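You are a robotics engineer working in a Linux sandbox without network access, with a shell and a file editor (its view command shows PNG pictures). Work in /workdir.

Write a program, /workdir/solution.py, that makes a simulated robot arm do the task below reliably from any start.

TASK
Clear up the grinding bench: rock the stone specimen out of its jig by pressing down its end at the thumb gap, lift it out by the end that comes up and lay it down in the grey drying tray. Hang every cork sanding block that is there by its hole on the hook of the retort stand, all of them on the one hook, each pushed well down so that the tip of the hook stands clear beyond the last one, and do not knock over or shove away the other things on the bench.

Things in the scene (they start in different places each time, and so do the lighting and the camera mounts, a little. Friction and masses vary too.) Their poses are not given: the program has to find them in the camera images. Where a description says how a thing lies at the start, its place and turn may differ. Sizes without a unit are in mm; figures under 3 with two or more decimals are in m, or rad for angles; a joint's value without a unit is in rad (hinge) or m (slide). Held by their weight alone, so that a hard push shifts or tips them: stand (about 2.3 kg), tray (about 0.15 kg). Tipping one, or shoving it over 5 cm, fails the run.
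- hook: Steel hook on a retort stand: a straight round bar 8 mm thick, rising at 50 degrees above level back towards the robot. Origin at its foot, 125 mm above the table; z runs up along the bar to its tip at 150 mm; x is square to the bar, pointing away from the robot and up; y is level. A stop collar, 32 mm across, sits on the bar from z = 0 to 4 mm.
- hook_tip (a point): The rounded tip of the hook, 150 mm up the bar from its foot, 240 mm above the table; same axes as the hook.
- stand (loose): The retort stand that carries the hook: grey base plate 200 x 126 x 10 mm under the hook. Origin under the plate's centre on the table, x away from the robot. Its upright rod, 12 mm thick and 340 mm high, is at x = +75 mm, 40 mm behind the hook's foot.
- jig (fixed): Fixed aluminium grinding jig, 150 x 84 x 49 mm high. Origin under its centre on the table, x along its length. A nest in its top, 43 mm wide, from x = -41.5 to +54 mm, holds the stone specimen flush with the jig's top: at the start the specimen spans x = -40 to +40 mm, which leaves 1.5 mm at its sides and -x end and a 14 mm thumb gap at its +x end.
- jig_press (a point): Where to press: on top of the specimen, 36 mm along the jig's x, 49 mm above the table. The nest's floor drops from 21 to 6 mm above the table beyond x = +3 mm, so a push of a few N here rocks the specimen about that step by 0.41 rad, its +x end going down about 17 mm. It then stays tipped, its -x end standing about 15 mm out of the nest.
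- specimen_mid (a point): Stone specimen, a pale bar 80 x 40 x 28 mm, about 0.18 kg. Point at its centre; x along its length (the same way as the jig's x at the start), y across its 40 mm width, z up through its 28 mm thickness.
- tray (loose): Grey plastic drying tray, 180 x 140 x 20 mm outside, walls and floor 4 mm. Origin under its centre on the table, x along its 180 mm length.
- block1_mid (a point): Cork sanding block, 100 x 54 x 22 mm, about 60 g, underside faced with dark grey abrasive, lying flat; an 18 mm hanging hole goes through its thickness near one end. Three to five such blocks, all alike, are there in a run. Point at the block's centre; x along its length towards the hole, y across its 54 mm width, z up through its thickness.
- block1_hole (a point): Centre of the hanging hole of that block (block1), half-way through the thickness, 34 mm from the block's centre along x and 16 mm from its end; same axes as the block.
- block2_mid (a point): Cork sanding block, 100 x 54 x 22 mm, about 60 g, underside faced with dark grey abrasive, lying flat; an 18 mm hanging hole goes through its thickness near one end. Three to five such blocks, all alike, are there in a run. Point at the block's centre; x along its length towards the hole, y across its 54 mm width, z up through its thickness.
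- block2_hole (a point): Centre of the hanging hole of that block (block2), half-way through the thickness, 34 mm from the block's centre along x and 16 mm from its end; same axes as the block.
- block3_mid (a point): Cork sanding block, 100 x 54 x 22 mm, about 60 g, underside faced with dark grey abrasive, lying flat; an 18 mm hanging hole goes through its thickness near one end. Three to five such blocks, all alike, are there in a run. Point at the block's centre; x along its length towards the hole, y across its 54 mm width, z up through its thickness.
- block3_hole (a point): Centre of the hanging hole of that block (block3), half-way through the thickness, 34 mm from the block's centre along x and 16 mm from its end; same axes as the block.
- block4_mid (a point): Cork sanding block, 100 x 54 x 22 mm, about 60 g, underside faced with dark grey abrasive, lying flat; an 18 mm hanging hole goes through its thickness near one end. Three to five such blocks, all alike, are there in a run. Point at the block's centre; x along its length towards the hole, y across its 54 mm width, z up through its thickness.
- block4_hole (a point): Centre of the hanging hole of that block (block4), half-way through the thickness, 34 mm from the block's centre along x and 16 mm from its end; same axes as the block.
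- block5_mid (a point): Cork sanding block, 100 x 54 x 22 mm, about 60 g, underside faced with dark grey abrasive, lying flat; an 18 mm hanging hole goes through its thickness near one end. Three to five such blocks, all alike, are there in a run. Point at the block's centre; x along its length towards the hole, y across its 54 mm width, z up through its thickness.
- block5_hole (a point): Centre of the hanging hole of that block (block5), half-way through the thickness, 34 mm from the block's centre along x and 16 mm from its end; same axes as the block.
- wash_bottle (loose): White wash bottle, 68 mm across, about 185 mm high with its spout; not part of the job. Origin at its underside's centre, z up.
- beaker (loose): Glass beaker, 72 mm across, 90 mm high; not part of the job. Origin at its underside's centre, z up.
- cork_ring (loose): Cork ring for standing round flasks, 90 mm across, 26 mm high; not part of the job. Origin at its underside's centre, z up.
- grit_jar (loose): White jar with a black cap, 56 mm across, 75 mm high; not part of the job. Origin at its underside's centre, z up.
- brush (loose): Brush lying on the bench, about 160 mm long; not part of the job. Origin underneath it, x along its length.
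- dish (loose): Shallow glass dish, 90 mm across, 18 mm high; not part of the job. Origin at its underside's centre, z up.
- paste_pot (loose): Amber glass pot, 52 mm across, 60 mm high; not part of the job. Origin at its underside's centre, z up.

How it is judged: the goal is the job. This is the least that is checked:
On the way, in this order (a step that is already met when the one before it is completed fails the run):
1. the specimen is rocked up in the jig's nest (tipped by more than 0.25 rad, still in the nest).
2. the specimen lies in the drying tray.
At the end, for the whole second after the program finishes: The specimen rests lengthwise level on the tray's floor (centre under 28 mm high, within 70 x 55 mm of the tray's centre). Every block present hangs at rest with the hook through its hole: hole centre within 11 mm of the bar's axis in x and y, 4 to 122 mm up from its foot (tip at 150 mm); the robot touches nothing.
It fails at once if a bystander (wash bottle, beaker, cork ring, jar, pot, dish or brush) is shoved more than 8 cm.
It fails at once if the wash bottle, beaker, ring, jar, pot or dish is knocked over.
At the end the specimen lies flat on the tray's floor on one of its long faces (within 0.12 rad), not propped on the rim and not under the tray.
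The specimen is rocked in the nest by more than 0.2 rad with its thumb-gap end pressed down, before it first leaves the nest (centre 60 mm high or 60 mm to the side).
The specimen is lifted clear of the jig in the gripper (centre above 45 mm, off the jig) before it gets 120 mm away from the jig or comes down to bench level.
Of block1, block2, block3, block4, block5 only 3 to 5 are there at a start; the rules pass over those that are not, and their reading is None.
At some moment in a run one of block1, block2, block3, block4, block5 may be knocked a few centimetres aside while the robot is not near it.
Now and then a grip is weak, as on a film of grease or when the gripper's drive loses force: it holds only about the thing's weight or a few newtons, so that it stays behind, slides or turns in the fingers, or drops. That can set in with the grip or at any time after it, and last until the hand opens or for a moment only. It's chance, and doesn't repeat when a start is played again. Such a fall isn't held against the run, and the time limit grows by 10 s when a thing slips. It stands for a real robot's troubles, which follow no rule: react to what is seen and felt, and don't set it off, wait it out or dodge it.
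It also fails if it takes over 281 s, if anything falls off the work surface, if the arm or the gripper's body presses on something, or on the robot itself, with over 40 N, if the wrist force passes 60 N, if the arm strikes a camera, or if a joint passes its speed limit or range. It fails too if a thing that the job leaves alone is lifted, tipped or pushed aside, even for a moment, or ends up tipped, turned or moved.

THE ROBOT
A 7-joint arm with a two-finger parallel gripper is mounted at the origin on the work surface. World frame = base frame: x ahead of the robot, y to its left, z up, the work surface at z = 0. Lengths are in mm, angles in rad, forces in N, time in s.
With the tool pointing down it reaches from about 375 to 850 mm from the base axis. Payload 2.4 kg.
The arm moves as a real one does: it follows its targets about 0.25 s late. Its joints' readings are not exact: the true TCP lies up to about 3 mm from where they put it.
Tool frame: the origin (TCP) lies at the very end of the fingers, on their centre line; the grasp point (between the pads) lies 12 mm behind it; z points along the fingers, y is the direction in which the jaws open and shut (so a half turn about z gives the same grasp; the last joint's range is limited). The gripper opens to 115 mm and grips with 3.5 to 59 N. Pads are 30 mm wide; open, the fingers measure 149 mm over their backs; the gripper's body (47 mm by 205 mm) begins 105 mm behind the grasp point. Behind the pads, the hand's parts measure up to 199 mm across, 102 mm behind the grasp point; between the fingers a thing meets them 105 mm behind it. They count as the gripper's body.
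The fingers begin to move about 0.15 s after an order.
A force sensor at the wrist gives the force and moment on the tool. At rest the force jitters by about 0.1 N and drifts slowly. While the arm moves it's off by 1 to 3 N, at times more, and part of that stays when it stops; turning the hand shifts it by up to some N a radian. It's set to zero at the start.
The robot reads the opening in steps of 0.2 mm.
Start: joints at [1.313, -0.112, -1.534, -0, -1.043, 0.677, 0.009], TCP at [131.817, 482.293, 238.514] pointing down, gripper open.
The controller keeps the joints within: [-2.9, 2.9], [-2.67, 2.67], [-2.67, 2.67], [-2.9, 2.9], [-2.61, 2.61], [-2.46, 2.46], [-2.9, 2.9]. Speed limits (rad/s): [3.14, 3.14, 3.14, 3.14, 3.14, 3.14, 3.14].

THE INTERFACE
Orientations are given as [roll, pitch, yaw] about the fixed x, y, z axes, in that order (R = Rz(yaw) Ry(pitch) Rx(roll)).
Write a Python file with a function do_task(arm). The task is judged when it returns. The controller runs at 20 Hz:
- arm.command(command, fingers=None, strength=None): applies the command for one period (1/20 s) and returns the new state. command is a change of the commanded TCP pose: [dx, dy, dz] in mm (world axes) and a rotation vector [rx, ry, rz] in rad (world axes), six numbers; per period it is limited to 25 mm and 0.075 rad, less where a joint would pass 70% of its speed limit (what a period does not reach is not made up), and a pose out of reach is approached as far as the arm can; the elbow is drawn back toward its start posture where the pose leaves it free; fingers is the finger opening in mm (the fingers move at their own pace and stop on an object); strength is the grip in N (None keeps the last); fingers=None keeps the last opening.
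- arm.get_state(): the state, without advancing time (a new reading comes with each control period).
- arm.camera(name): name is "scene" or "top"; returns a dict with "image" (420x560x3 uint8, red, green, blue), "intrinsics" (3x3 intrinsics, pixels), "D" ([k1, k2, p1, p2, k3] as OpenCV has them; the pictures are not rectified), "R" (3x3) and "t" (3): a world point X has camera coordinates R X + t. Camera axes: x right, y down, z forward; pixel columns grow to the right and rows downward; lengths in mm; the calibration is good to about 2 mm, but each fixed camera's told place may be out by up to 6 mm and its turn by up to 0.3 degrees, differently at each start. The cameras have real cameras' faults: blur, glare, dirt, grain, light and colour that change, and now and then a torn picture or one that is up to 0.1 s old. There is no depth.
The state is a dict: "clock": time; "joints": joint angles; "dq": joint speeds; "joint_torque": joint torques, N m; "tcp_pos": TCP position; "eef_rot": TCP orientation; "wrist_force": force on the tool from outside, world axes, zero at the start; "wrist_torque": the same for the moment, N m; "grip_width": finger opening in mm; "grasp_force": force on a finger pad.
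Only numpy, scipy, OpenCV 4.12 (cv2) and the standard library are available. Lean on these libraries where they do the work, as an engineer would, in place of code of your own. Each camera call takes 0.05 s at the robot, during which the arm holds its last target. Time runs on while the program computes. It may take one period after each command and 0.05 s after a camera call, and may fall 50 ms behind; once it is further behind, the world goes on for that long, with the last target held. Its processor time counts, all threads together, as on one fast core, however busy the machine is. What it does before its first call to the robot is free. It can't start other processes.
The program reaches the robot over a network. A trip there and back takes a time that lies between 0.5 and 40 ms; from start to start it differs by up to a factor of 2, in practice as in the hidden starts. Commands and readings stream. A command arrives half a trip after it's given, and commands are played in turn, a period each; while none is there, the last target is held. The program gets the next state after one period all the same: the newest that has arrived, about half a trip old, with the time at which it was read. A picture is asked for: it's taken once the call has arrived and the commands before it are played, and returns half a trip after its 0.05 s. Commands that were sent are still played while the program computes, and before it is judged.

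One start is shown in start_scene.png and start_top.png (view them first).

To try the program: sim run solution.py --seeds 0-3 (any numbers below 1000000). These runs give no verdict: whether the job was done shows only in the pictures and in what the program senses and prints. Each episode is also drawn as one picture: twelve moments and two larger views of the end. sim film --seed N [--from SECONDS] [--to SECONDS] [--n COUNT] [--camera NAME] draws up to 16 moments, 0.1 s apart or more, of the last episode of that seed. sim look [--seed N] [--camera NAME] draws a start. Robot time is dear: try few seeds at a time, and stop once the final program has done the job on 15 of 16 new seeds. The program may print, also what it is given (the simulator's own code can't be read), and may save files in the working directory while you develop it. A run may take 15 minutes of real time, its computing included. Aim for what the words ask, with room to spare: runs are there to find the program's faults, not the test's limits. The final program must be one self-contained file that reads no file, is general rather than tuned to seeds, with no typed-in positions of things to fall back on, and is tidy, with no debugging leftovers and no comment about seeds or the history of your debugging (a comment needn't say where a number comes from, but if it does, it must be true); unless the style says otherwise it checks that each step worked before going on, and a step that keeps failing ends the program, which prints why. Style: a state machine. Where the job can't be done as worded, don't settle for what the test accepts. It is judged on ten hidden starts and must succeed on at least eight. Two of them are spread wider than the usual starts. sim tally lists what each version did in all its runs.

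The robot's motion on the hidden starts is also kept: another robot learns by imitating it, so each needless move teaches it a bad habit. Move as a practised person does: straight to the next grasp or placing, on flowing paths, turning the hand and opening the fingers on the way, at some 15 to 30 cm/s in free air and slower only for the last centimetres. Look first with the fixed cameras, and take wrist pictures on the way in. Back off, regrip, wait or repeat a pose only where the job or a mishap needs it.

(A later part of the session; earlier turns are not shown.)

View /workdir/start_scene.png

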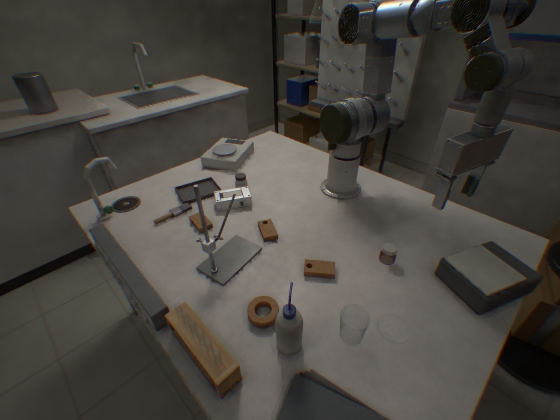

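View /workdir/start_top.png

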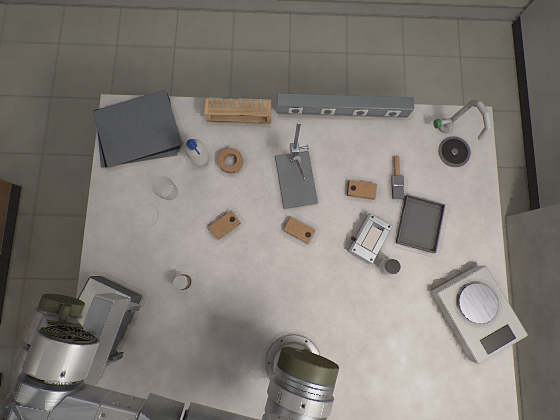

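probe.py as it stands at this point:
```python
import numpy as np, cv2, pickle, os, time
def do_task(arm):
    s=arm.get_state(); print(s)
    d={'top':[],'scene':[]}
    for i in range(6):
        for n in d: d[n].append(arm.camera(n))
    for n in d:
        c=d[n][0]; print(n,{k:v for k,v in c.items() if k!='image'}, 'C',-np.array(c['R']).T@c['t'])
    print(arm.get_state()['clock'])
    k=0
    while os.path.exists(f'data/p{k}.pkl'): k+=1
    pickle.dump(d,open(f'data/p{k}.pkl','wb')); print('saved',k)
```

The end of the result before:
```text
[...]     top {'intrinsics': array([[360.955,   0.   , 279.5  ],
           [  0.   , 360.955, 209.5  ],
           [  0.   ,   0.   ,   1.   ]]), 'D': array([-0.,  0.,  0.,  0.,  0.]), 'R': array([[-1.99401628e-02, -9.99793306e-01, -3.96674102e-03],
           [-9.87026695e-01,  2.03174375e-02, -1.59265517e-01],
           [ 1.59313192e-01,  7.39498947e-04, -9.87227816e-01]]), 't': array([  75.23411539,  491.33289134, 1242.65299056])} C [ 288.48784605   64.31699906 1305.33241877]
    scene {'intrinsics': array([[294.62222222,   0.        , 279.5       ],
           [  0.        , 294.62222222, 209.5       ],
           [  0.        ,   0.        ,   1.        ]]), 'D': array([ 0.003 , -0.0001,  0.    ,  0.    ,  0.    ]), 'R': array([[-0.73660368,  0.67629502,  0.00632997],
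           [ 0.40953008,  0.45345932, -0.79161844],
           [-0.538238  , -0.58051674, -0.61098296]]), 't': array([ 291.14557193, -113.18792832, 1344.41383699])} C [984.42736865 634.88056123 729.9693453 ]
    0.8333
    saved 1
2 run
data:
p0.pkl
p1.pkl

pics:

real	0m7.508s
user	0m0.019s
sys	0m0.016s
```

```bash
cd /workdir; sim look --seed 2; ls pics . ; sed -i 's/s=arm.get_state(); print(s)/pass/; /for n in d:$/{N;d}' probe.py; cat probe.py; sim run probe.py --seeds 2-15 | grep -E "seed|saved" | tr '\n' ' '; ls pics
```

```text
picture: /workdir/pics/look_1.png
.:
data
pics
probe.py
start_scene.png
start_top.png

pics:
look_1.png
import numpy as np, cv2, pickle, os, time
def do_task(arm):
    pass
    d={'top':[],'scene':[]}
    for i in range(6):
        for n in d: d[n].append(arm.camera(n))
    print(arm.get_state()['clock'])
    k=0
    while os.path.exists(f'data/p{k}.pkl'): k+=1
    pickle.dump(d,open(f'data/p{k}.pkl','wb')); print('saved',k)
seed 2: ran (2.1 s)     saved 2 seed 3: ran (2.14 s)     saved 3 seed 4: ran (2.1 s)     saved 4 seed 5: ran (2.04 s)     saved 5 seed 6: ran (2.13 s)     saved 6 seed 7: ran (2.1 s)     saved 8 seed 8: ran (2.13 s)     saved 7 seed 9: ran (2.07 s)     saved 9 seed 10: ran (2.13 s)     saved 10 seed 11: ran (2.09 s)     saved 11 seed 12: ran (2.05 s)     saved 12 seed 13: ran (2.09 s)     saved 13 seed 14: ran (2.03 s)     saved 14 seed 15: ran (2.07 s)     saved 15 look_1.png
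```

```bash
cd /workdir; mv data/p7.pkl data/tmp; mv data/p8.pkl data/p7.pkl; mv data/tmp data/p8.pkl
cat > m.py <<'E'
import pickle,cv2,numpy as np
for n in ('top','scene'):
  for h in range(2):
    ims=[]
    for k in range(8*h,8*h+8):
        d=pickle.load(open(f'data/p{k}.pkl','rb'))
        im=d[n][0]['image'][:,:,::-1]
        im=im[60:360,60:530] if n=='top' else im[110:410,60:530]
        im=cv2.resize(im,None,fx=1.5,fy=1.5,interpolation=cv2.INTER_CUBIC); cv2.putText(im,str(k),(5,25),0,1,(0,255,255),2)
        ims.append(im)
    cv2.imwrite(f'pics/m_{n}{h}.png',np.vstack([np.hstack(ims[i:i+2]) for i in range(0,8,2)]))
E
python3 m.py
```

View /workdir/pics/m_top0.png

View /workdir/pics/m_top1.png

View /workdir/pics/m_scene0.png

View /workdir/pics/look_1.png

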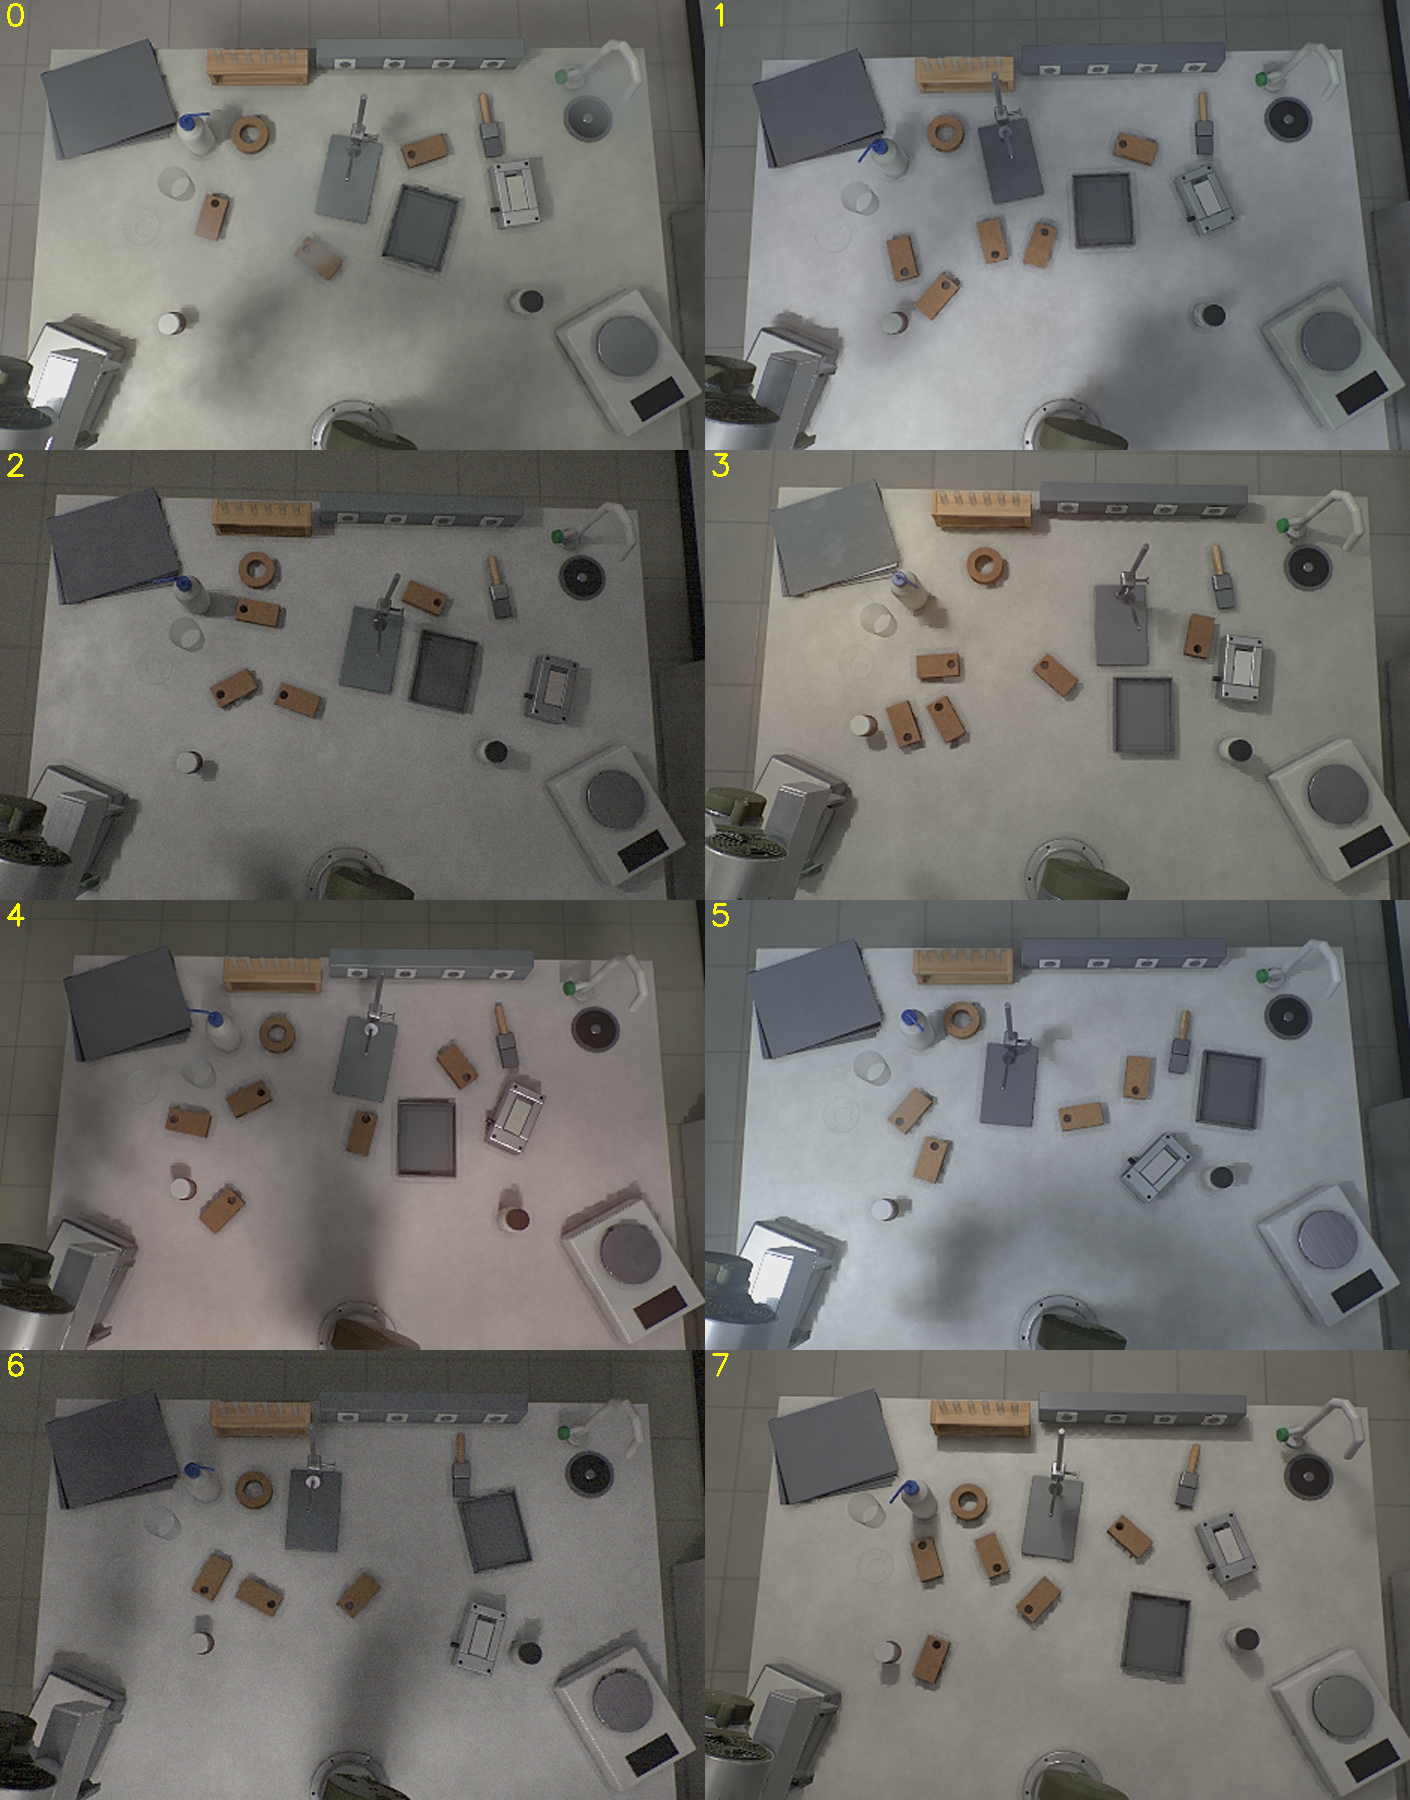

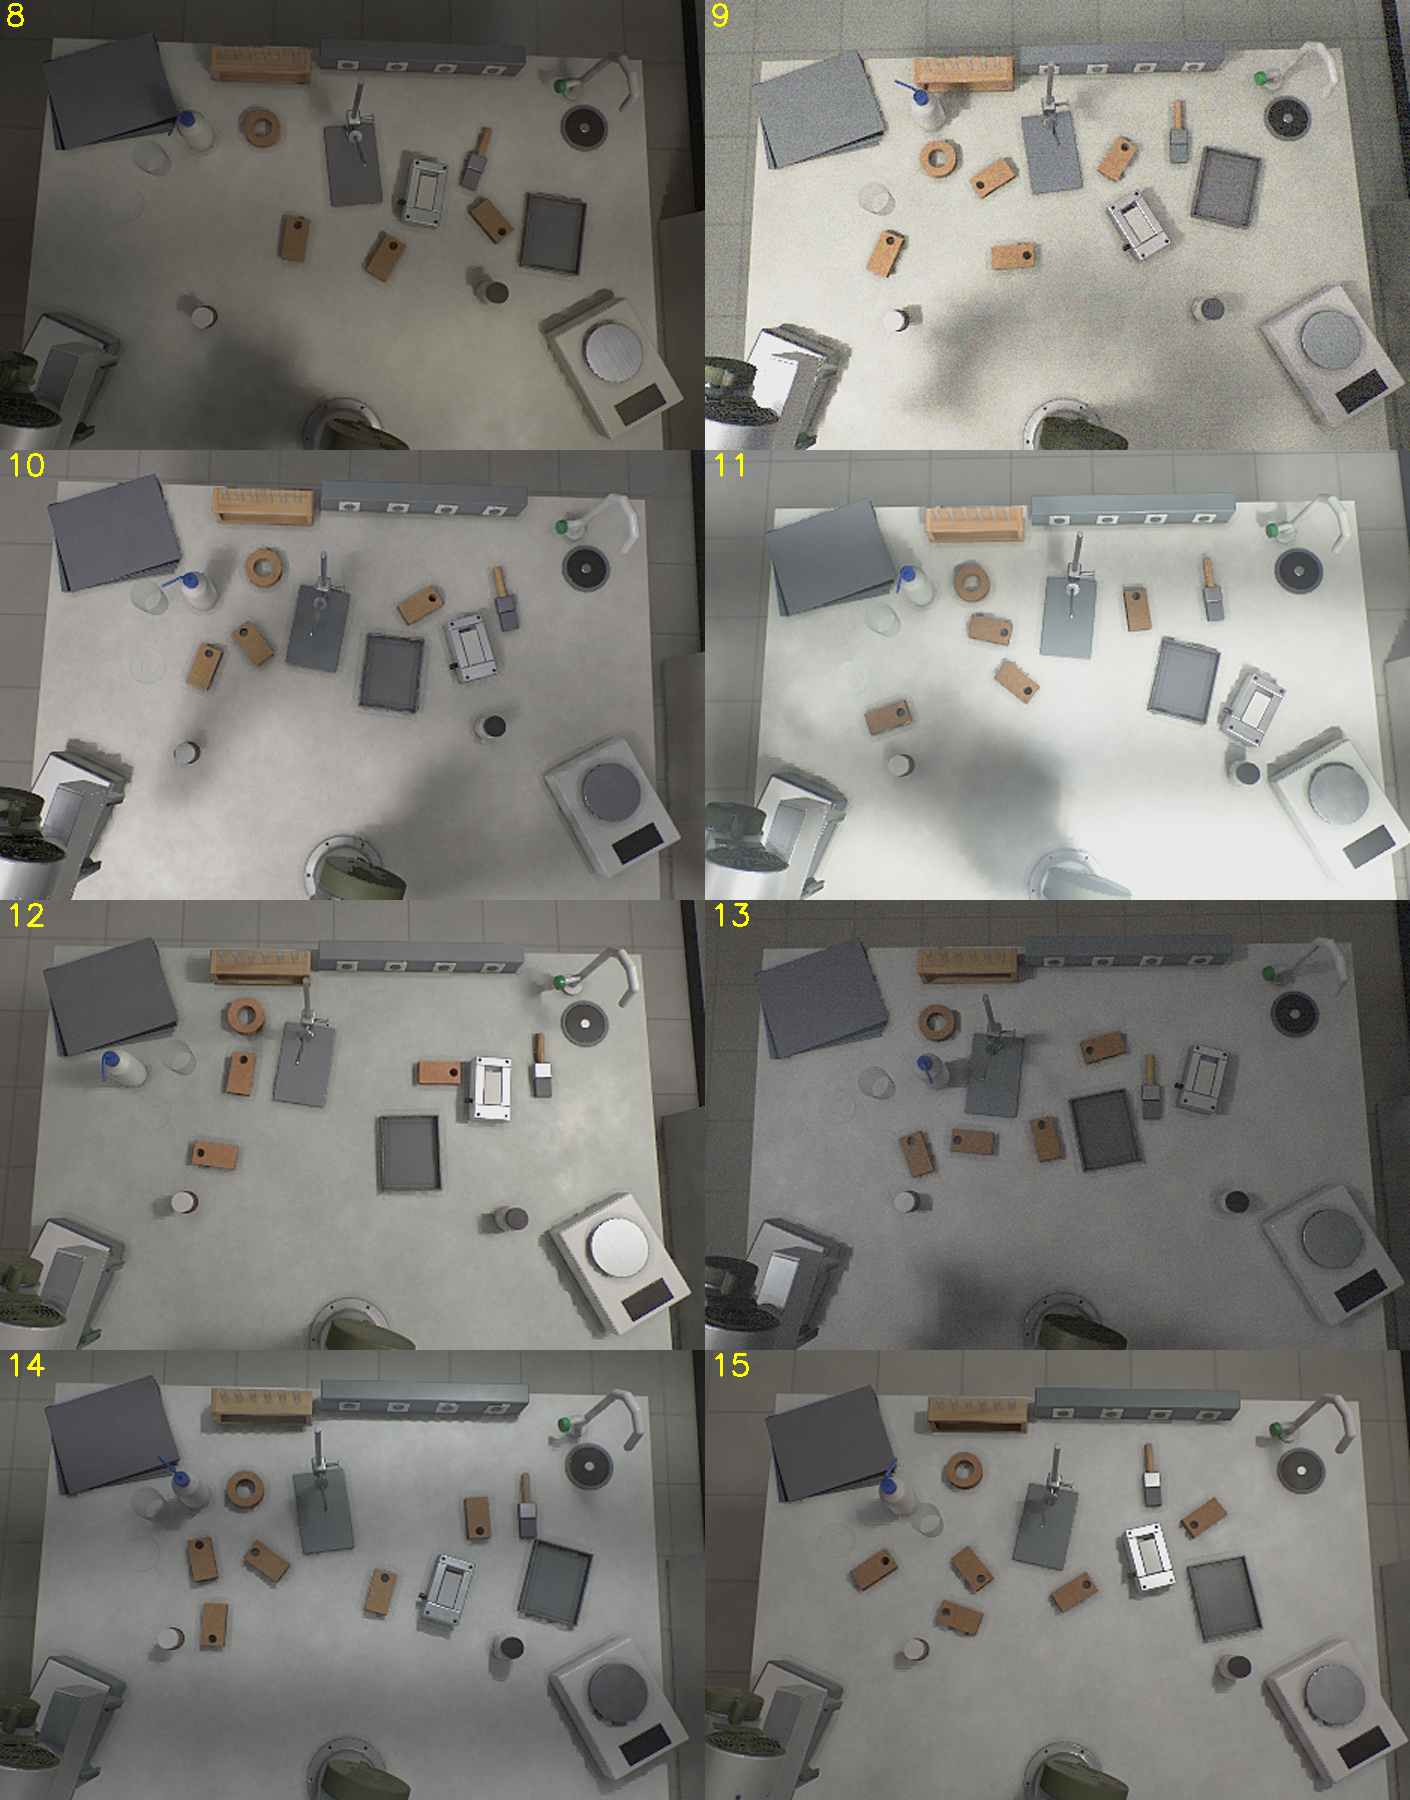

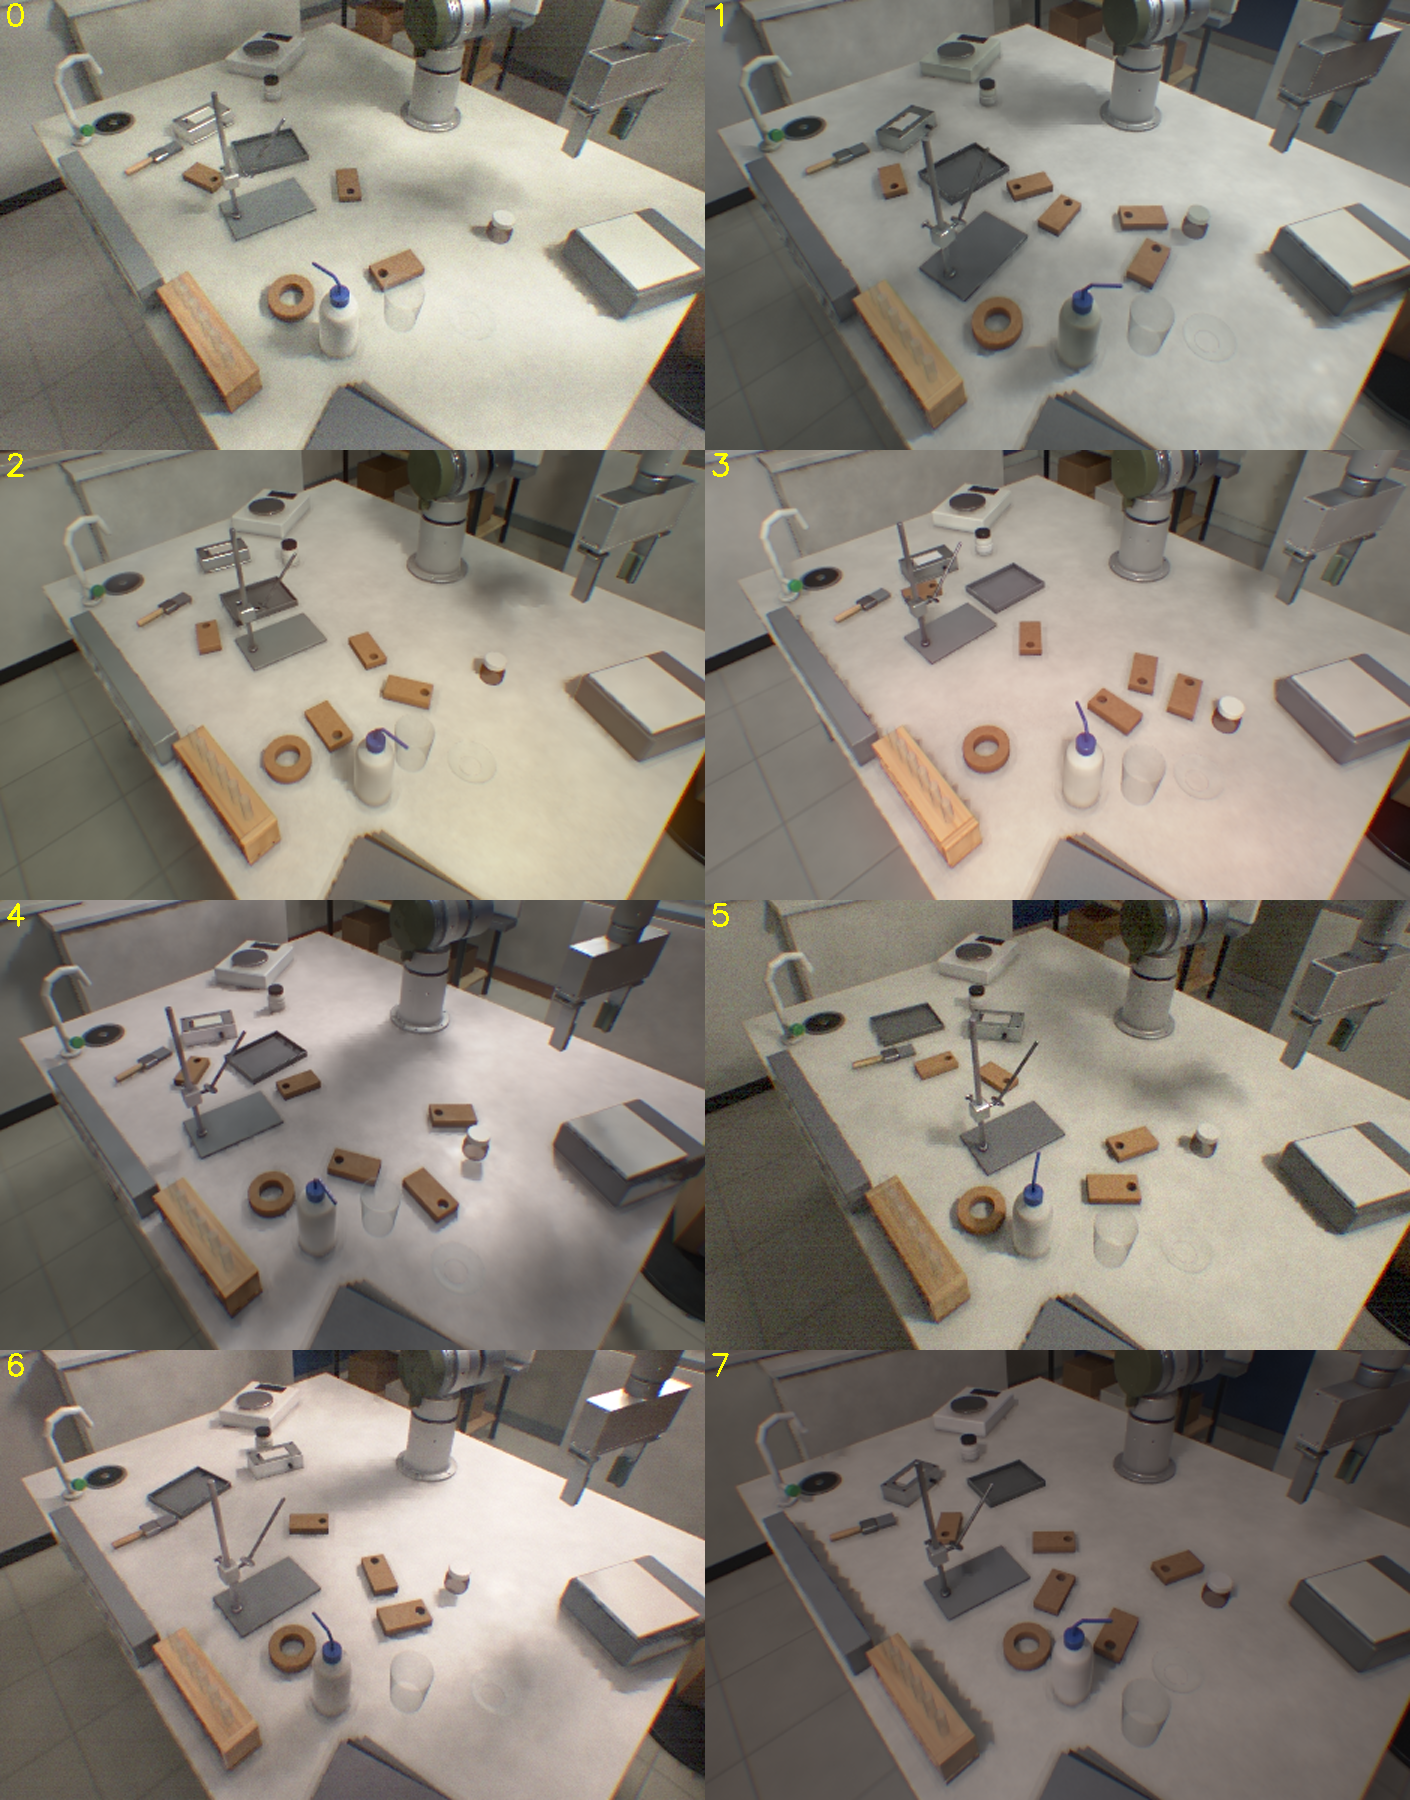

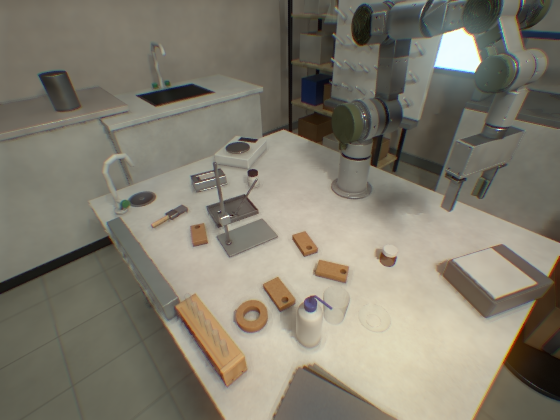

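```bash
cd /workdir; cat > u.py <<'E'
import pickle,cv2,numpy as np
def load(k):
    d=pickle.load(open(f'data/p{k}.pkl','rb')); o={}
    for n in d:
        c=dict(d[n][0]); c['image']=np.median([x['image'] for x in d[n]],axis=0).astype(np.float32); o[n]=c
    return o
def proj(c,X):
    X=np.asarray(X,float).reshape(-1,3)
    return cv2.projectPoints(X,cv2.Rodrigues(c['R'])[0],c['t'],c['intrinsics'],c['D'])[0].reshape(-1,2)
def back(c,uv,z):
    p=cv2.undistortPoints(np.array(uv,float).reshape(-1,1,2),c['intrinsics'],c['D']).reshape(-1,2)
    d=np.c_[p,np.ones(len(p))]@c['R']; C=-c['R'].T@c['t']
    return C+d*((z-C[2])/d[:,2])[:,None]
def crop(im,u,v,r,s):
    M=np.array([[s,0,s*(r-u)],[0,s,s*(r-v)]],float)
    o=cv2.warpAffine(im,M,(int(2*r*s),)*2,flags=cv2.INTER_CUBIC)
    return np.clip(o*(230/np.percentile(o,99)),0,255).astype(np.uint8)[:,:,::-1].copy()
E
cat > z.py <<'E'
from u import *
J={0:(515,192),1:(502,200),2:(553,238),3:(536,218),4:(515,218),5:(452,268),6:(478,288),7:(523,197)}
S={0:(352,160),1:(303,145),2:(375,180),3:(420,160),4:(368,140),5:(303,165),6:(313,140),7:(348,150)}
for nm,P,z,r in(('jig',J,49,35),('stand',S,100,50)):
  a=[];b=[]
  for k,(u,v) in P.items():
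    o=load(k); u=u/1.5+60; v=v/1.5+60
    X=back(o['top'],[u,v],z); print(X)
    a.append(crop(o['top']['image'],u,v,r,225/r)); b.append(crop(o['scene']['image'],*proj(o['scene'],X+[0,0,50*(nm=='stand')])[0],r*(1.3 if nm=='stand' else 1),225/r/(1.3 if nm=='stand' else 1)))
  b=[cv2.resize(x,(450,450)) for x in b];a=[cv2.resize(x,(450,450)) for x in a]
  cv2.imwrite(f'pics/z_{nm}.png',np.vstack([np.hstack(a[:4]),np.hstack(b[:4]),np.hstack(a[4:]),np.hstack(b[4:])]))
o=load(6)
cv2.imwrite('pics/z_g.png',np.hstack([crop(o['scene']['image'],470,140,90,5),crop(o['top']['image'],80,330,90,5)]))
E
python3 z.py
```

View /workdir/pics/z_jig.png

View /workdir/pics/z_stand.png

View /workdir/pics/z_g.png

```text
[[ 567.17025063 -383.32572674   49.        ]]
[[ 540.88930807 -344.27715661   49.        ]]
[[ 474.52930523 -482.56240996   49.        ]]
[[ 497.2137713  -407.45153672   49.        ]]
[[ 514.43796256 -365.41853846   49.        ]]
[[ 376.85222614 -229.74542374   49.        ]]
[[ 352.2202154  -294.86153561   49.        ]]
[[ 567.08623303 -373.52250826   49.        ]]
[[632.51585998  -2.08295866 100.        ]]
[[669.64219409 122.14713751 100.        ]]
[[594.57000059 -52.5676131  100.        ]]
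[[ 617.86034488 -127.18044687  100.        ]]
[[685.83959011 -17.21227222 100.        ]]
[[612.05231602 110.60100891 100.        ]]
[[682.01504297  87.95829307 100.        ]]
[[654.35774594  37.64372952 100.        ]]
```

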